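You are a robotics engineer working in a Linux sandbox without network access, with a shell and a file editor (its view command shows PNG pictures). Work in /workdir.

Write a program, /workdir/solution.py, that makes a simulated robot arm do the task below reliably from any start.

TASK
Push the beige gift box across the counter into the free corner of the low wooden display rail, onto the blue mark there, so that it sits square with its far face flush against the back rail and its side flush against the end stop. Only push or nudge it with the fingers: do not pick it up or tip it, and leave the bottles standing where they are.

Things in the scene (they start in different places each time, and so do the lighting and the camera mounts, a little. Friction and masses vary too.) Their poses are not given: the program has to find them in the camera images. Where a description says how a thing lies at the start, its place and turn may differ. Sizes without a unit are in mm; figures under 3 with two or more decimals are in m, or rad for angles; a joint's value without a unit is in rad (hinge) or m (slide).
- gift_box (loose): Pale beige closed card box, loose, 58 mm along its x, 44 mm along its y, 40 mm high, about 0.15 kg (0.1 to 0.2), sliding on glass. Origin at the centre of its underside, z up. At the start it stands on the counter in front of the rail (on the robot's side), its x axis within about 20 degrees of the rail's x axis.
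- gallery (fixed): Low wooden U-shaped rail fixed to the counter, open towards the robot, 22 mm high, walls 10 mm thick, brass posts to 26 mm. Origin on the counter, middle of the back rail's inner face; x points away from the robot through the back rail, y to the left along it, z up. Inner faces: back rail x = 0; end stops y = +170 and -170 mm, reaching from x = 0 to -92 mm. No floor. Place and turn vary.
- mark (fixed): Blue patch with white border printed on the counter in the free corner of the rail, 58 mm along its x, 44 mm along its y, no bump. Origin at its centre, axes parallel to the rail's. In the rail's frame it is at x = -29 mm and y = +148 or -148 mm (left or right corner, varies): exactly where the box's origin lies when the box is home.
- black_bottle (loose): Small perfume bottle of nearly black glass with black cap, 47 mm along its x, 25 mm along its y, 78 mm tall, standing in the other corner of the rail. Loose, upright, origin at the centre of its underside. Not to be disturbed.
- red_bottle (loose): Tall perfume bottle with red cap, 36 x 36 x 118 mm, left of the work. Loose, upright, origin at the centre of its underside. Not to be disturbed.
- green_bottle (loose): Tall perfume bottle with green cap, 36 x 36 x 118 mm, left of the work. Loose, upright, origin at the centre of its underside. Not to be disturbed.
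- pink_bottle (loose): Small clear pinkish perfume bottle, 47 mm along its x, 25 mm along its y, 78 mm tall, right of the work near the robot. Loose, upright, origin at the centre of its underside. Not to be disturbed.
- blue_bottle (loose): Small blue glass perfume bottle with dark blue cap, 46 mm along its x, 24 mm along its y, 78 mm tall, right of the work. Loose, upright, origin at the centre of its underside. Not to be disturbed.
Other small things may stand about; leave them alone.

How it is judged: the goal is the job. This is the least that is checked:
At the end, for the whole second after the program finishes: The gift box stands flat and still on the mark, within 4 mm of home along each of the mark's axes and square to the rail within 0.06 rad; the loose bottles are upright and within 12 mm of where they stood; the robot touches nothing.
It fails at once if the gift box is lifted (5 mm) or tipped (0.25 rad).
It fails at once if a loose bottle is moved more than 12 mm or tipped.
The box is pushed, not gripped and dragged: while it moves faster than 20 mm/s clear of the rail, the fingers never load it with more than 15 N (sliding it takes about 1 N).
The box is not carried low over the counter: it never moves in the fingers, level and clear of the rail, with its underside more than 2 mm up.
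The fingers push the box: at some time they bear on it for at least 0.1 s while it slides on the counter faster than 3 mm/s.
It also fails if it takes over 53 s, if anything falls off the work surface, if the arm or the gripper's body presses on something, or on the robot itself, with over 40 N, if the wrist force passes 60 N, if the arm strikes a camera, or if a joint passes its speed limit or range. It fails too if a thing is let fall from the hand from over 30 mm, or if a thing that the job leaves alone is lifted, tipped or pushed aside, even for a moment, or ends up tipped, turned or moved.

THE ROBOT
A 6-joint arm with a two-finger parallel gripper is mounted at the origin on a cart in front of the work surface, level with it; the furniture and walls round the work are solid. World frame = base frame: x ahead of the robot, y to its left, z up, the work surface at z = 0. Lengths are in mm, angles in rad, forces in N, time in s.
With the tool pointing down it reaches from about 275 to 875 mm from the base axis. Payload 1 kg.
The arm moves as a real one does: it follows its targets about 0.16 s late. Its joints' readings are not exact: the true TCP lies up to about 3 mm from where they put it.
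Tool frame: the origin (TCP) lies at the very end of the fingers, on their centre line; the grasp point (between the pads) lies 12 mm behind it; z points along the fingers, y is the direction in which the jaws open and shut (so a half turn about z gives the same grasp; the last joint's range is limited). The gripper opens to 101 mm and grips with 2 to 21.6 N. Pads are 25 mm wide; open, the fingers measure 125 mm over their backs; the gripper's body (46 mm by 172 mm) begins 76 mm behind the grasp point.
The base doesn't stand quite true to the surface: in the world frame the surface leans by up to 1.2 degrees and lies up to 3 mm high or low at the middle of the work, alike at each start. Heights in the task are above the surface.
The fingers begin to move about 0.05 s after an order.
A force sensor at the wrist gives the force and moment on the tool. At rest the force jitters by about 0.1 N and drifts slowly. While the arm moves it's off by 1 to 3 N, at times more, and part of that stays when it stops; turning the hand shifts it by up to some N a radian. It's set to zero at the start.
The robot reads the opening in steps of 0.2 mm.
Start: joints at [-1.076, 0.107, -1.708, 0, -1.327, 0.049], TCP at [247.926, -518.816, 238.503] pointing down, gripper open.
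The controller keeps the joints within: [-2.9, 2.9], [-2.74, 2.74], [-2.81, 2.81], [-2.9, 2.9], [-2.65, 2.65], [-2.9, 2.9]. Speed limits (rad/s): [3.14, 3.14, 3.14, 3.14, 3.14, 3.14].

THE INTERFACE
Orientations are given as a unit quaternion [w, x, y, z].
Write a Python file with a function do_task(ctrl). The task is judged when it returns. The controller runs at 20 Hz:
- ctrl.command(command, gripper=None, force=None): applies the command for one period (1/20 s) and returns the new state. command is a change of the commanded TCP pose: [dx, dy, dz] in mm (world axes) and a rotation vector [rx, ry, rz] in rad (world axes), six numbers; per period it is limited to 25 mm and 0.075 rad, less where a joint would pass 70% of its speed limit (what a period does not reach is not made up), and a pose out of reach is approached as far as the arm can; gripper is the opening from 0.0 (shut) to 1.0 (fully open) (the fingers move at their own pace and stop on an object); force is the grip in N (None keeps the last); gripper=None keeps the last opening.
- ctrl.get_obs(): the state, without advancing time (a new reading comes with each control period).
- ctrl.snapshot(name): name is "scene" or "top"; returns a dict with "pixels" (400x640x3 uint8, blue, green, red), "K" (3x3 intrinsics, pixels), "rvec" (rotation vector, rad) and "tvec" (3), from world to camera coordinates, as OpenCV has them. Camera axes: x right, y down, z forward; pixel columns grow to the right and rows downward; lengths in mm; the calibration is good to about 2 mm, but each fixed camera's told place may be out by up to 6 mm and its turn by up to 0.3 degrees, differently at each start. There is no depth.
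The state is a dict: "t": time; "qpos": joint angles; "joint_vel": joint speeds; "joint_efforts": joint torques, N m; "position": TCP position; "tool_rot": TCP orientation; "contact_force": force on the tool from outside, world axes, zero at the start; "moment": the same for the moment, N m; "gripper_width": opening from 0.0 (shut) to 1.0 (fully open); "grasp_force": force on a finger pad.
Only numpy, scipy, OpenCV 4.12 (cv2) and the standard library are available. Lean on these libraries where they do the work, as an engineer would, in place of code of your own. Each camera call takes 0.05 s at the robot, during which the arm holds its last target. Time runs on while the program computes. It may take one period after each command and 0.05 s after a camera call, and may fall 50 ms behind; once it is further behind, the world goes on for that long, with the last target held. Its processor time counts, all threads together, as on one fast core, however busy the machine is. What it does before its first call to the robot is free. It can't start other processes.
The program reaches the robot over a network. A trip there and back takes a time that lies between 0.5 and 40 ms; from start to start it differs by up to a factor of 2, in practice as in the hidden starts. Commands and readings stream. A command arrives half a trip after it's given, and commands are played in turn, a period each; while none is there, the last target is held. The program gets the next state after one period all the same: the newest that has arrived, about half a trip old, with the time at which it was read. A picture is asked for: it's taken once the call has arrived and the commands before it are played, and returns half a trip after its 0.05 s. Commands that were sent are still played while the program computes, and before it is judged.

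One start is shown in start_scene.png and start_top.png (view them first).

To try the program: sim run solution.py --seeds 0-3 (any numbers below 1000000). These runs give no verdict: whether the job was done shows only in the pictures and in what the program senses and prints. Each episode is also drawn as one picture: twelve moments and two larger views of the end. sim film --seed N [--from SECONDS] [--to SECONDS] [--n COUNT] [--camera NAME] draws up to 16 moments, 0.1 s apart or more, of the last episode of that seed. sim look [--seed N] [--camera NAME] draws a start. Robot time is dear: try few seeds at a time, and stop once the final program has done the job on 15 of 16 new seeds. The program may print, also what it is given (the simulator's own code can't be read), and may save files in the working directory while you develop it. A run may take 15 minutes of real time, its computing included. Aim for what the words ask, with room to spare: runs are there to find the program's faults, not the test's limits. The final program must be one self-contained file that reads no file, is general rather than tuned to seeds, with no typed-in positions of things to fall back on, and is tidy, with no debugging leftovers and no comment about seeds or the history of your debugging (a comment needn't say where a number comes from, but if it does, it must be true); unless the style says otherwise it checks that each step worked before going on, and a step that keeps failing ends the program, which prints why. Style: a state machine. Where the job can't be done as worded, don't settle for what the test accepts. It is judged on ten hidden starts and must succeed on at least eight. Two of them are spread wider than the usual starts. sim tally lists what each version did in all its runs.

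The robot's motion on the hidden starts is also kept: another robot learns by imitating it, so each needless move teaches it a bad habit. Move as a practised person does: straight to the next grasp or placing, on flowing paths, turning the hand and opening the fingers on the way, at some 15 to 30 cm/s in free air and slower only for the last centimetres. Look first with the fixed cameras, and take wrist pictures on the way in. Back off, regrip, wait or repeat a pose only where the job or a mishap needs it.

View /workdir/start_scene.png

View /workdir/start_top.png

```bash
cd /workdir; ls -la; sim --help; sim run --help; sim look --help; sim film --help; nproc; python3 -c "import cv2, scipy; print(cv2.__version__, scipy.__version__)"
```

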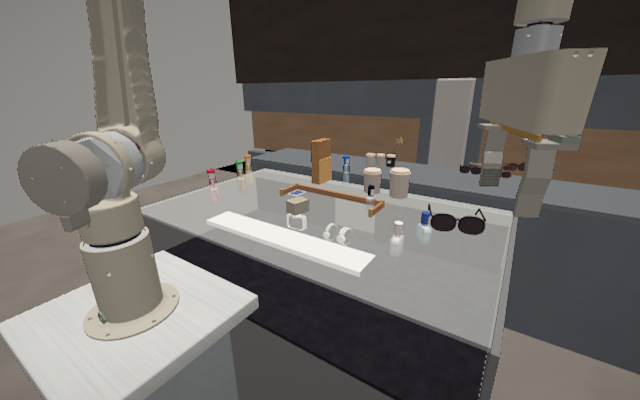

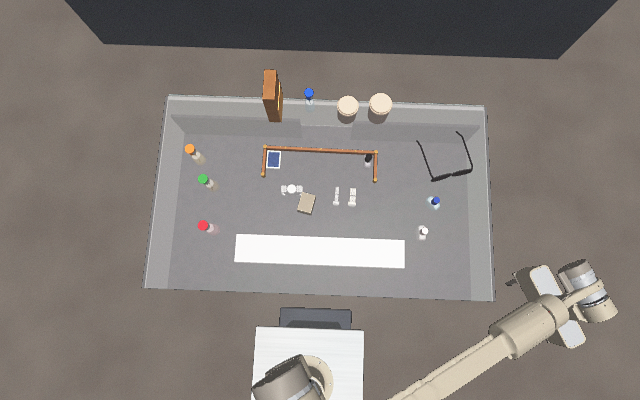

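```text
total 648
drwxr-xr-x  3 agent agent   4096 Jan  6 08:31 .
drwxr-xr-x 23 root  root    4096 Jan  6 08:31 ..
drwxr-xr-x  2 agent agent   4096 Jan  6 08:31 pics
-rw-r--r--  1 agent agent 264286 Jan  1  1970 start_scene.png
-rw-r--r--  1 agent agent 383257 Jan  1  1970 start_top.png
usage: sim [-h] {run,look,film,tally} ...

positional arguments:
  {run,look,film,tally}

options:
  -h, --help            show this help message and exit
usage: sim run [-h] [--seeds SEEDS] [--film] program

positional arguments:
  program

options:
  -h, --help     show this help message and exit
  --seeds SEEDS
  --film
usage: sim look [-h] [--seed SEED] [--camera CAMERA]

options:
  -h, --help       show this help message and exit
  --seed SEED
  --camera CAMERA
usage: sim film [-h] [--seed SEED] [--from START] [--to STOP] [--n N]
                [--camera CAMERA]

options:
  -h, --help       show this help message and exit
  --seed SEED
  --from START
  --to STOP
  --n N
  --camera CAMERA
4
4.12.0 1.16.1
```

```bash
cd /workdir; ls -la pics; python3 -c "
import cv2
a=cv2.imread('start_top.png');b=cv2.imread('start_scene.png')
cv2.imwrite('z1.png',cv2.resize(a[120:240,240:400],None,fx=8,fy=8,interpolation=cv2.INTER_CUBIC))
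cv2.imwrite('z2.png',cv2.resize(b[150:260,260:420],None,fx=8,fy=8,interpolation=cv2.INTER_CUBIC))
"; sim look --seed 1; sim tally
```

View /workdir/z1.png

View /workdir/z2.png

```text
total 8
drwxr-xr-x 2 agent agent 4096 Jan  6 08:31 .
drwxr-xr-x 3 agent agent 4096 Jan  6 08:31 ..
picture: /workdir/pics/look_1.png
no runs yet
```

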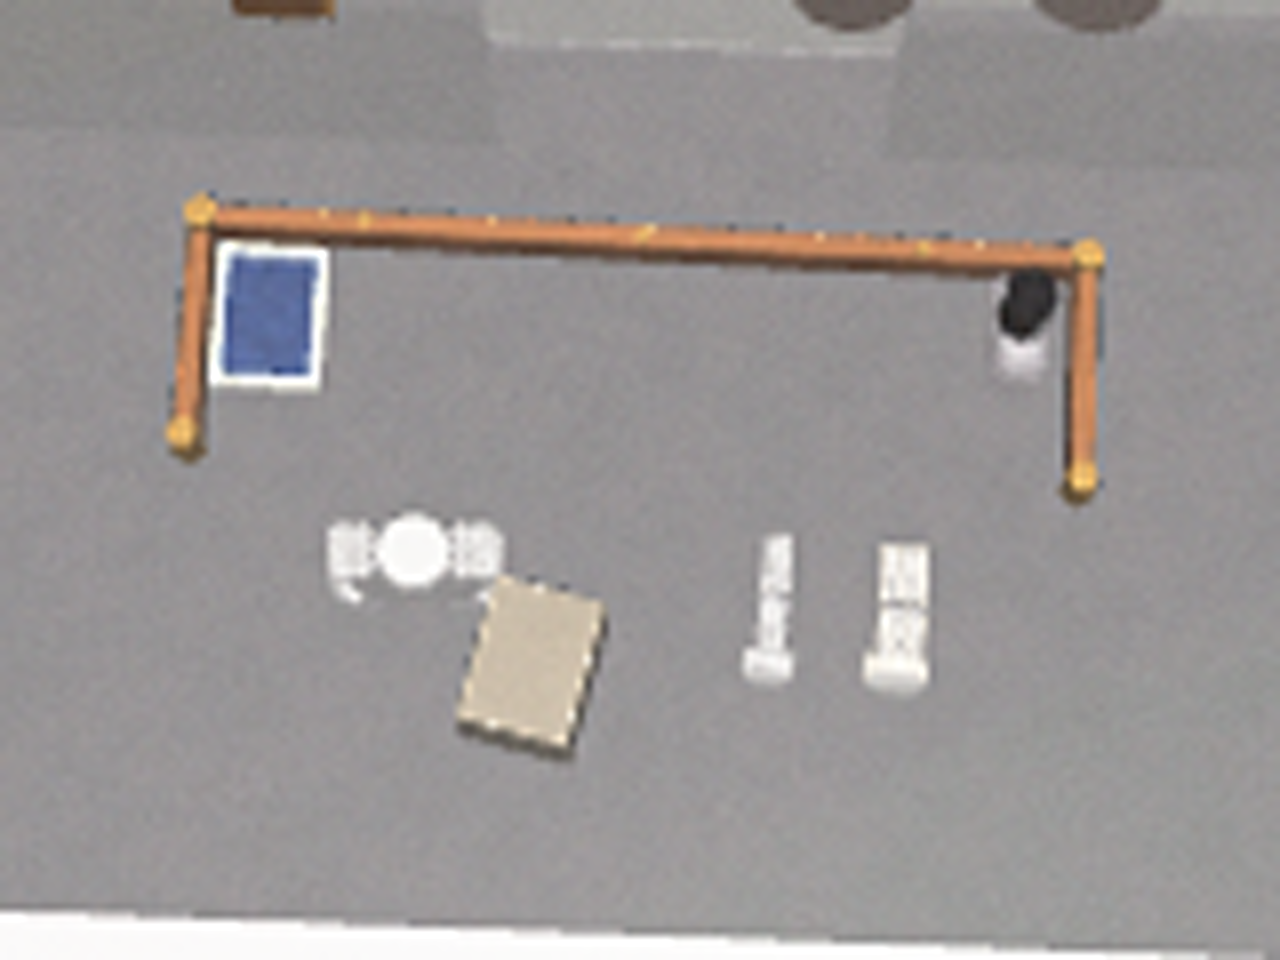

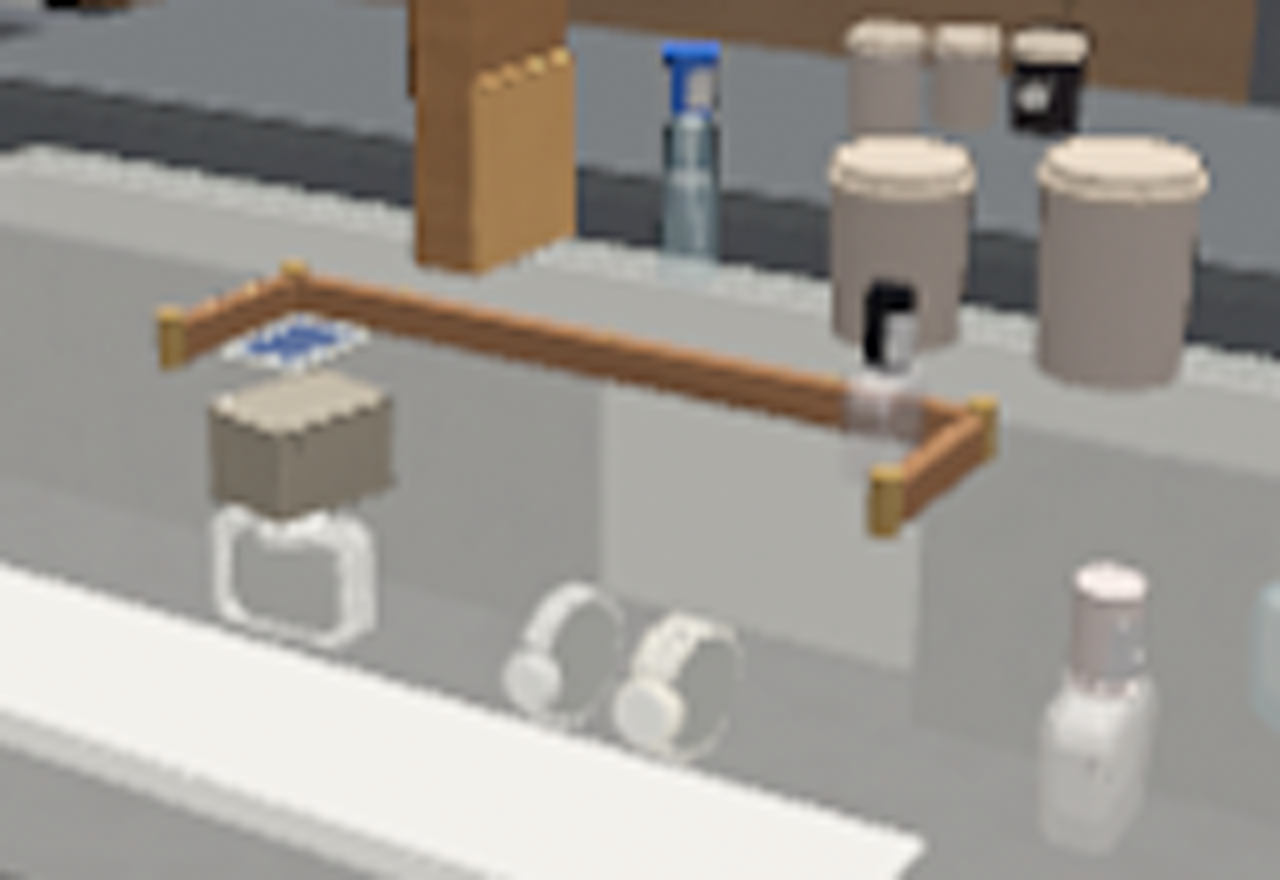

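View /workdir/pics/look_1.png

```bash
cd /workdir; mkdir -p data; cat > grab.py <<'E'
import pickle, numpy as np, time, os
def do_task(ctrl):
    o=ctrl.get_obs()
    d={'obs':o}
    for n in('top','scene'):
        d[n]=ctrl.snapshot(n)
    d['top2']=ctrl.snapshot('top')
    print(o)
    for n in('top','scene'):
        print(n,d[n]['K'],d[n]['rvec'],d[n]['tvec'])
    pickle.dump(d,open('/workdir/data/g_%d.pkl'%time.time_ns(),'wb'))
E
time sim run grab.py --seeds 0-11; ls data pics
```

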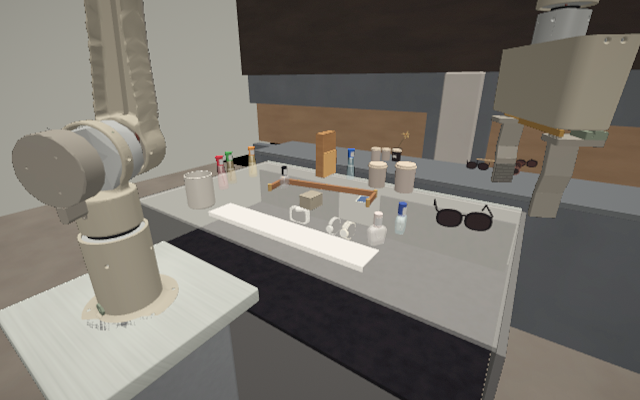

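```text
seed 0: ran (1.48 s)
  peaks (forces smoothed over 0.04 s; joint_speed as a share of its limit): {'wrist_N': 0.1, 'joint_speed': 0.0}
  printed:
    {'t': 0.0, 'qpos': array([-1.07629736,  0.10683458, -1.70776748,  0.00242736, -1.32764455,
            0.04898614]), 'joint_vel': array([ 0.00289388, -0.00143254, -0.00101936,  0.00093918, -0.00040264,
           -0.0004155 ]), 'joint_efforts': array([  0.35083054, -17.26273659,  14.65369795,  -0.59285042,
            -0.05166905,   0.02338274]), 'position': array([ 248.28829013, -518.34784707,  238.29911119]), 'tool_rot': array([-1.18654404e-03,  8.45692153e-01, -5.33669643e-01,  2.93988554e-04]), 'contact_force': array([0., 0., 0.]), 'moment': array([-7.16788182e-05, -1.00854387e-03,  6.10078677e-04]), 'grasp_force': 0.0, 'gripper_width': 1.0005955926146517}
    top [[429.64381096   0.         323.46695774]
     [  0.         429.64381096 196.65800272]
     [  0.           0.           1.        ]] [ 2.12192905 -2.12851233  0.22103407] [1.03141871e+00 5.50506931e+02 1.24393819e+03]
    scene [[308.19754525   0.         316.25940848]
     [  0.         308.19754525 193.03230993]
     [  0.           0.           1.        ]] [ 1.7500289  -0.94240622  0.60949996] [-325.54013581  192.63448248  568.35980939]
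seed 1: ran (1.49 s)
  peaks (forces smoothed over 0.04 s; joint_speed as a share of its limit): {'wrist_N': 0.1, 'joint_speed': 0.0}
  printed:
    {'t': 0.0, 'qpos': array([-1.07628862,  0.10684259, -1.70777966,  0.00241866, -1.32764208,
            0.04900925]), 'joint_vel': array([ 0.00119187, -0.00023274, -0.00065635,  0.00186109,  0.00433351,
            0.00173204]), 'joint_efforts': array([ 3.63665857e-01, -1.73403517e+01,  1.46829926e+01, -5.84060423e-01,
            1.37368657e-02,  5.48257517e-02]), 'position': array([ 248.28835293, -518.34277048,  238.28838853]), 'tool_rot': array([-1.18722460e-03,  8.45688872e-01, -5.33674847e-01,  2.84174887e-04]), 'contact_force': array([0., 0., 0.]), 'moment': array([0.0116896 , 0.00779262, 0.00440477]), 'grasp_force': 0.0, 'gripper_width': 1.0005955926146517}
    top [[429.64381096   0.         323.46695774]
     [  0.         429.64381096 196.65800272]
     [  0.           0.           1.        ]] [ 2.12134404 -2.15897438  0.20019229] [  -8.51050434  519.09088173 1252.58240352]
    scene [[308.19754525   0.         316.25940848]
     [  0.         308.19754525 193.03230993]
     [  0.           0.           1.        ]] [ 1.76540213 -0.92236615  0.6299411 ] [-326.72896653  193.95724828  545.93560951]
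seed 2: ran (1.47 s)
  peaks (forces smoothed over 0.04 s; joint_speed as a share of its limit): {'wrist_N': 0.1, 'joint_speed': 0.0}
  printed:
    {'t': 0.0, 'qpos': array([-1.07627686,  0.10684289, -1.70777404,  0.00242654, -1.32765159,
            0.04901626]), 'joint_vel': array([ 0.00088495, -0.00176942,  0.00301053,  0.00285155,  0.00314092,
           -0.00222526]), 'joint_efforts': array([  0.35104317, -17.3925254 ,  14.65138488,  -0.59403037,
            -0.04629835,  -0.04292859]), 'position': array([ 248.29624122, -518.33829729,  238.29089246]), 'tool_rot': array([-1.19158922e-03,  8.45689633e-01, -5.33673631e-01,  2.84221399e-04]), 'contact_force': array([0., 0., 0.]), 'moment': array([-0.00017945,  0.00169824,  0.00128063]), 'grasp_force': 0.0, 'gripper_width': 1.0005955926146517}
    top [[429.64381096   0.         323.46695774]
     [  0.         429.64381096 196.65800272]
     [  0.           0.           1.        ]] [ 2.0993262  -2.15047881  0.20855898] [3.14834326e-02 5.35575108e+02 1.27347371e+03]
    scene [[308.19754525   0.         316.25940848]
     [  0.         308.19754525 193.03230993]
     [  0.           0.           1.        ]] [ 1.77643676 -0.92210256  0.63264675] [-332.3106279   182.90209478  575.10336952]
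seed 3: ran (1.48 s)
  peaks (forces smoothed over 0.04 s; joint_speed as a share of its limit): {'wrist_N': 0.1, 'joint_speed': 0.0}
  printed:
    {'t': 0.0, 'qpos': array([-1.07628533,  0.10684131, -1.70778277,  0.00242555, -1.32763032,
            0.04900464]), 'joint_vel': array([ 0.00047962,  0.00056313,  0.00171475,  0.00334148,  0.00116336,
           -0.00164728]), 'joint_efforts': array([ 3.01504069e-01, -1.74801824e+01,  1.46380504e+01, -5.27626299e-01,
           -1.83677643e-02, -8.78086986e-03]), 'position': array([ 248.29286429, -518.34290759,  238.28720015]), 'tool_rot': array([-1.18769601e-03,  8.45690528e-01, -5.33672218e-01,  2.90140183e-04]), 'contact_force': array([0., 0., 0.]), 'moment': array([-0.00920257,  0.00144138,  0.00701535]), 'grasp_force': 0.0, 'gripper_width': 1.0005955926146517}
    top [[429.64381096   0.         323.46695774]
     [  0.         429.64381096 196.65800272]
     [  0.           0.           1.        ]] [ 2.11991523 -2.14483305  0.19717327] [  -6.99658728  533.72854056 1272.12955603]
    scene [[308.19754525   0.         316.25940848]
     [  0.         308.19754525 193.03230993]
     [  0.           0.           1.        ]] [ 1.78888102 -0.87769164  0.63733775] [-322.92413518  187.06994491  567.70841144]
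seed 4: ran (1.49 s)
  peaks (forces smoothed over 0.04 s; joint_speed as a share of its limit): {'wrist_N': 0.1, 'joint_speed': 0.0}
  printed:
    {'t': 0.0, 'qpos': array([-1.07628656,  0.10684295, -1.70777651,  0.00243256, -1.32764026,
            0.04900405]), 'joint_vel': array([ 1.39411654e-03, -8.37907237e-05,  7.45327758e-04,  8.64907846e-04,
            5.13598630e-04,  1.69960472e-04]), 'joint_efforts': array([  0.34072085, -17.43844957,  14.63778531,  -0.57055831,
            -0.09923169,  -0.03268232]), 'position': array([ 248.29385055, -518.34188695,  238.28930743]), 'tool_rot': array([-1.19196555e-03,  8.45689909e-01, -5.33673190e-01,  2.89496645e-04]), 'contact_force': array([0., 0., 0.]), 'moment': array([ 0.00163247, -0.00305325,  0.01428772]), 'grasp_force': 0.0, 'gripper_width': 1.0005955926146517}
    top [[429.64381096   0.         323.46695774]
     [  0.         429.64381096 196.65800272]
     [  0.           0.           1.        ]] [ 2.04562262 -2.19780923  0.22390794] [  19.62551156  554.0636051  1234.09708412]
    scene [[308.19754525   0.         316.25940848]
     [  0.         308.19754525 193.03230993]
     [  0.           0.           1.        ]] [ 1.79589019 -0.94092637  0.63203079] [-327.36485597  193.25868467  558.00868647]
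seed 5: ran (1.48 s)
  peaks (forces smoothed over 0.04 s; joint_speed as a share of its limit): {'wrist_N': 0.1, 'joint_speed': 0.0}
  printed:
    {'t': 0.0, 'qpos': array([-1.07628467,  0.10683369, -1.70777878,  0.00241222, -1.3276386 ,
            0.04899307]), 'joint_vel': array([ 0.0023319 ,  0.00193093,  0.00024547, -0.00023321,  0.00240814,
           -0.0004542 ]), 'joint_efforts': array([  0.34657548, -17.54693038,  14.57850091,  -0.54327766,
            -0.11511767,   0.02726325]), 'position': array([ 248.28956047, -518.3442172 ,  238.29421369]), 'tool_rot': array([-1.18124588e-03,  8.45694662e-01, -5.33665681e-01,  2.88422954e-04]), 'contact_force': array([0., 0., 0.]), 'moment': array([-0.01375037, -0.00483616, -0.0011731 ]), 'grasp_force': 0.0, 'gripper_width': 1.0005955926146517}
    top [[429.64381096   0.         323.46695774]
     [  0.         429.64381096 196.65800272]
     [  0.           0.           1.        ]] [ 2.08121    -2.15801572  0.22903884] [   3.66691599  542.0836699  1267.36517777]
    scene [[308.19754525   0.         316.25940848]
     [  0.         308.19754525 193.03230993]
     [  0.           0.           1.        ]] [ 1.73425365 -0.92920165  0.64069339] [-315.81012726  210.0621358   540.82401419]
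seed 6: ran (1.48 s)
  peaks (forces smoothed over 0.04 s; joint_speed as a share of its limit): {'wrist_N': 0.1, 'joint_speed': 0.0}
  printed:
    {'t': 0.0, 'qpos': array([-1.07629814,  0.10683225, -1.7077791 ,  0.0024218 , -1.32765449,
            0.04901475]), 'joint_vel': array([0.00033258, 0.0014554 , 0.00162671, 0.00067057, 0.00086108,
           0.00035358]), 'joint_efforts': array([ 3.22315690e-01, -1.74446967e+01,  1.46474687e+01, -5.15090908e-01,
            1.03475665e-02,  2.61740411e-02]), 'position': array([ 248.28268493, -518.34183169,  238.29450009]), 'tool_rot': array([-1.18892638e-03,  8.45684666e-01, -5.33681508e-01,  2.84268908e-04]), 'contact_force': array([0., 0., 0.]), 'moment': array([ 0.00170074, -0.00920197,  0.00634509]), 'grasp_force': 0.0, 'gripper_width': 1.0005955926146517}
    top [[429.64381096   0.         323.46695774]
     [  0.         429.64381096 196.65800272]
     [  0.           0.           1.        ]] [ 2.15537276 -2.10100194  0.20684181] [ -34.85394144  525.87383046 1272.63680107]
    scene [[308.19754525   0.         316.25940848]
     [  0.         308.19754525 193.03230993]
     [  0.           0.           1.        ]] [ 1.76004867 -0.94065098  0.61821401] [-316.20479732  220.8624047   548.04740689]
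seed 7: ran (1.47 s)
  peaks (forces smoothed over 0.04 s; joint_speed as a share of its limit): {'wrist_N': 0.1, 'joint_speed': 0.0}
  printed:
    {'t': 0.0, 'qpos': array([-1.07629494,  0.10684325, -1.70778096,  0.00240887, -1.32764019,
            0.0489959 ]), 'joint_vel': array([ 0.00068165, -0.00057364,  0.00157544,  0.00218518,  0.00369042,
           -0.00183819]), 'joint_efforts': array([  0.33918395, -17.3779637 ,  14.59949429,  -0.45864394,
            -0.09165121,  -0.08260612]), 'position': array([ 248.28258863, -518.34577865,  238.28769957]), 'tool_rot': array([-1.18310033e-03,  8.45691380e-01, -5.33670882e-01,  2.81821360e-04]), 'contact_force': array([0., 0., 0.]), 'moment': array([ 0.01084382, -0.0037797 , -0.01001215]), 'grasp_force': 0.0, 'gripper_width': 1.0005955926146517}
    top [[429.64381096   0.         323.46695774]
     [  0.         429.64381096 196.65800272]
     [  0.           0.           1.        ]] [ 2.13549331 -2.15793691  0.2323682 ] [ -30.30602585  527.17647692 1244.31306095]
    scene [[308.19754525   0.         316.25940848]
     [  0.         308.19754525 193.03230993]
     [  0.           0.           1.        ]] [ 1.72192622 -0.9393172   0.65115872] [-329.30582403  203.74510263  559.53993068]
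seed 8: ran (1.48 s)
  peaks (forces smoothed over 0.04 s; joint_speed as a share of its limit): {'wrist_N': 0.1, 'joint_speed': 0.0}
  printed:
    {'t': 0.0, 'qpos': array([-1.07628807,  0.10683724, -1.70779467,  0.00243146, -1.3276342 ,
            0.04901748]), 'joint_vel': array([0.00081243, 0.00013077, 0.00156219, 0.001997  , 0.00169904,
           0.00018494]), 'joint_efforts': array([  0.33028762, -17.49229596,  14.55023595,  -0.46044179,
            -0.10656247,  -0.02109718]), 'position': array([ 248.28998967, -518.33722868,  238.28299394]), 'tool_rot': array([-1.19307320e-03,  8.45685986e-01, -5.33679406e-01,  2.86443498e-04]), 'contact_force': array([0., 0., 0.]), 'moment': array([-0.01030838,  0.00361022,  0.00218905]), 'grasp_force': 0.0, 'gripper_width': 1.0005955926146517}
    top [[429.64381096   0.         323.46695774]
     [  0.         429.64381096 196.65800272]
     [  0.           0.           1.        ]] [ 2.01843604 -2.21839586  0.2387252 ] [  26.59631743  543.0165353  1257.20024577]
    scene [[308.19754525   0.         316.25940848]
     [  0.         308.19754525 193.03230993]
     [  0.           0.           1.        ]] [ 1.76194369 -0.92909644  0.66981149] [-330.11173631  201.39012324  565.90250596]
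seed 9: ran (1.49 s)
  peaks (forces smoothed over 0.04 s; joint_speed as a share of its limit): {'wrist_N': 0.1, 'joint_speed': 0.0}
  printed:
    {'t': 0.0, 'qpos': array([-1.07627755,  0.10683026, -1.70776519,  0.00244214, -1.32765405,
            0.04901044]), 'joint_vel': array([-9.49639395e-05, -1.44553077e-03,  7.20443259e-04,  1.80884574e-03,
            2.07033673e-03, -1.59208144e-03]), 'joint_efforts': array([  0.30171675, -17.40612029,  14.65358858,  -0.62370214,
            -0.10445592,   0.07731035]), 'position': array([ 248.30146941, -518.33919243,  238.3022261 ]), 'tool_rot': array([-1.19351347e-03,  8.45689999e-01, -5.33673039e-01,  2.96221919e-04]), 'contact_force': array([0., 0., 0.]), 'moment': array([ 0.00222932, -0.00552434, -0.00522717]), 'grasp_force': 0.0, 'gripper_width': 1.0005955926146517}
    top [[429.64381096   0.         323.46695774]
     [  0.         429.64381096 196.65800272]
     [  0.           0.           1.        ]] [ 2.19699971 -2.03266597  0.22468345] [ -40.23260534  539.73491829 1265.25783066]
    scene [[308.19754525   0.         316.25940848]
     [  0.         308.19754525 193.03230993]
     [  0.           0.           1.        ]] [ 1.74054599 -0.94113116  0.65268428] [-316.686839    200.86937948  541.30043103]
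seed 10: ran (1.48 s)
  peaks (forces smoothed over 0.04 s; joint_speed as a share of its limit): {'wrist_N': 0.1, 'joint_speed': 0.0}
  printed:
    {'t': 0.0, 'qpos': array([-1.07628873,  0.10685168, -1.7077789 ,  0.00243187, -1.32763775,
            0.0489974 ]), 'joint_vel': array([ 2.46167885e-03,  6.20602224e-05,  2.97298566e-03,  1.13415036e-03,
            2.26430465e-03, -2.97099944e-04]), 'joint_efforts': array([ 3.03460036e-01, -1.74627919e+01,  1.45936686e+01, -5.17537790e-01,
            2.97689405e-02,  2.09596585e-03]), 'position': array([ 248.29230427, -518.34207157,  238.28305703]), 'tool_rot': array([-1.19378898e-03,  8.45691142e-01, -5.33671234e-01,  2.85586836e-04]), 'contact_force': array([0., 0., 0.]), 'moment': array([-0.00968015,  0.00623254,  0.0053176 ]), 'grasp_force': 0.0, 'gripper_width': 1.0005955926146517}
    top [[429.64381096   0.         323.46695774]
     [  0.         429.64381096 196.65800272]
     [  0.           0.           1.        ]] [ 1.99581689 -2.25460667  0.21646893] [  32.0281226   535.9902975  1275.08383378]
    scene [[308.19754525   0.         316.25940848]
     [  0.         308.19754525 193.03230993]
     [  0.           0.           1.        ]] [ 1.7664557  -0.91562431  0.67171378] [-325.9999437   180.07045396  556.19811272]
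seed 11: ran (1.47 s)
  peaks (forces smoothed over 0.04 s; joint_speed as a share of its limit): {'wrist_N': 0.1, 'joint_speed': 0.0}
  printed:
    {'t': 0.0, 'qpos': array([-1.07627805,  0.10683962, -1.7077912 ,  0.00240345, -1.32763754,
            0.04901657]), 'joint_vel': array([ 0.00267821, -0.00131984, -0.0007521 , -0.0001136 ,  0.00128393,
           -0.00097336]), 'joint_efforts': array([  0.2978513 , -17.46588683,  14.55774921,  -0.46650795,
            -0.02270355,  -0.12543942]), 'position': array([ 248.28828141, -518.33926412,  238.28456154]), 'tool_rot': array([-1.18178797e-03,  8.45690718e-01, -5.33671936e-01,  2.78780076e-04]), 'contact_force': array([0., 0., 0.]), 'moment': array([ 0.00633425, -0.01170719, -0.01045561]), 'grasp_force': 0.0, 'gripper_width': 1.0005955926146517}
    top [[429.64381096   0.         323.46695774]
     [  0.         429.64381096 196.65800272]
     [  0.           0.           1.        ]] [ 2.13420989 -2.09677872  0.2370806 ] [ -20.30109197  547.56749551 1233.16627829]
    scene [[308.19754525   0.         316.25940848]
     [  0.         308.19754525 193.03230993]
     [  0.           0.           1.        ]] [ 1.79135577 -0.90629162  0.64036544] [-309.99758533  188.70759718  574.45415456]
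12 run
data:
g_1799224395138179831.pkl
g_1799224395810595693.pkl
g_1799224395850983133.pkl
g_1799224396317330318.pkl
g_1799224398833997918.pkl
g_1799224399379924412.pkl
g_1799224399397296328.pkl
g_1799224400081055677.pkl
g_1799224402913498767.pkl
g_1799224403087988147.pkl
g_1799224403367105073.pkl
g_1799224404139461774.pkl

pics:
look_1.png

real	0m12.281s
user	0m0.025s
sys	0m0.004s
```

```bash
cd /workdir; cat > mont.py <<'E'
import pickle,glob,cv2,numpy as np
fs=sorted(glob.glob('data/g_*.pkl'))
T=[];S=[]
for f in fs:
    d=pickle.load(open(f,'rb'))
    T.append(cv2.resize(d['top']['pixels'][80:310,140:500],None,fx=1.5,fy=1.5,interpolation=cv2.INTER_CUBIC))
    S.append(cv2.resize(d['scene']['pixels'][130:290,170:470],None,fx=2,fy=2,interpolation=cv2.INTER_CUBIC))
    for n in ('top','scene'):
        R=cv2.Rodrigues(d[n]['rvec'])[0];print(n,(-R.T@d[n]['tvec']).round(),end=' ')
    print(np.abs(d['top']['pixels'].astype(float)-d['top2']['pixels']).mean())
cv2.imwrite('z1.png',np.vstack([np.hstack(T[i:i+3]) for i in range(0,12,3)]))
cv2.imwrite('z2.png',np.vstack([np.hstack(S[i:i+3]) for i in range(0,12,3)]))
E
python3 mont.py
```

View /workdir/z1.png

View /workdir/z2.png

```text
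top [ 300.    6. 1322.] scene [-173. -520.  376.] 2.2722239583333335
top [ 302.   -2. 1346.] scene [-184. -527.  387.] 2.2417682291666665
top [ 300.   17. 1327.] scene [-189. -539.  374.] 2.2207161458333333
top [ 2.860e+02 -1.000e+00  1.351e+03] scene [-194. -539.  383.] 2.270109375
top [ 302.    5. 1319.] scene [-178. -516.  398.] 2.3271015625
top [ 275.    5. 1351.] scene [-184. -511.  376.] 2.328764322916667
top [ 283.  -13. 1348.] scene [-171. -510.  400.] 2.3383372395833333
top [ 300.   16. 1318.] scene [-202. -532.  373.] 2.290111979166667
top [2.890e+02 1.000e+00 1.353e+03] scene [-202. -518.  373.] 2.195220052083333
top [ 276.   12. 1342.] scene [-204. -521.  395.] 2.3009622395833333
top [ 272.    0. 1349.] scene [-192. -507.  374.] 2.325891927083333
top [ 277.    3. 1321.] scene [-202. -515.  395.] 2.311352864583333
```

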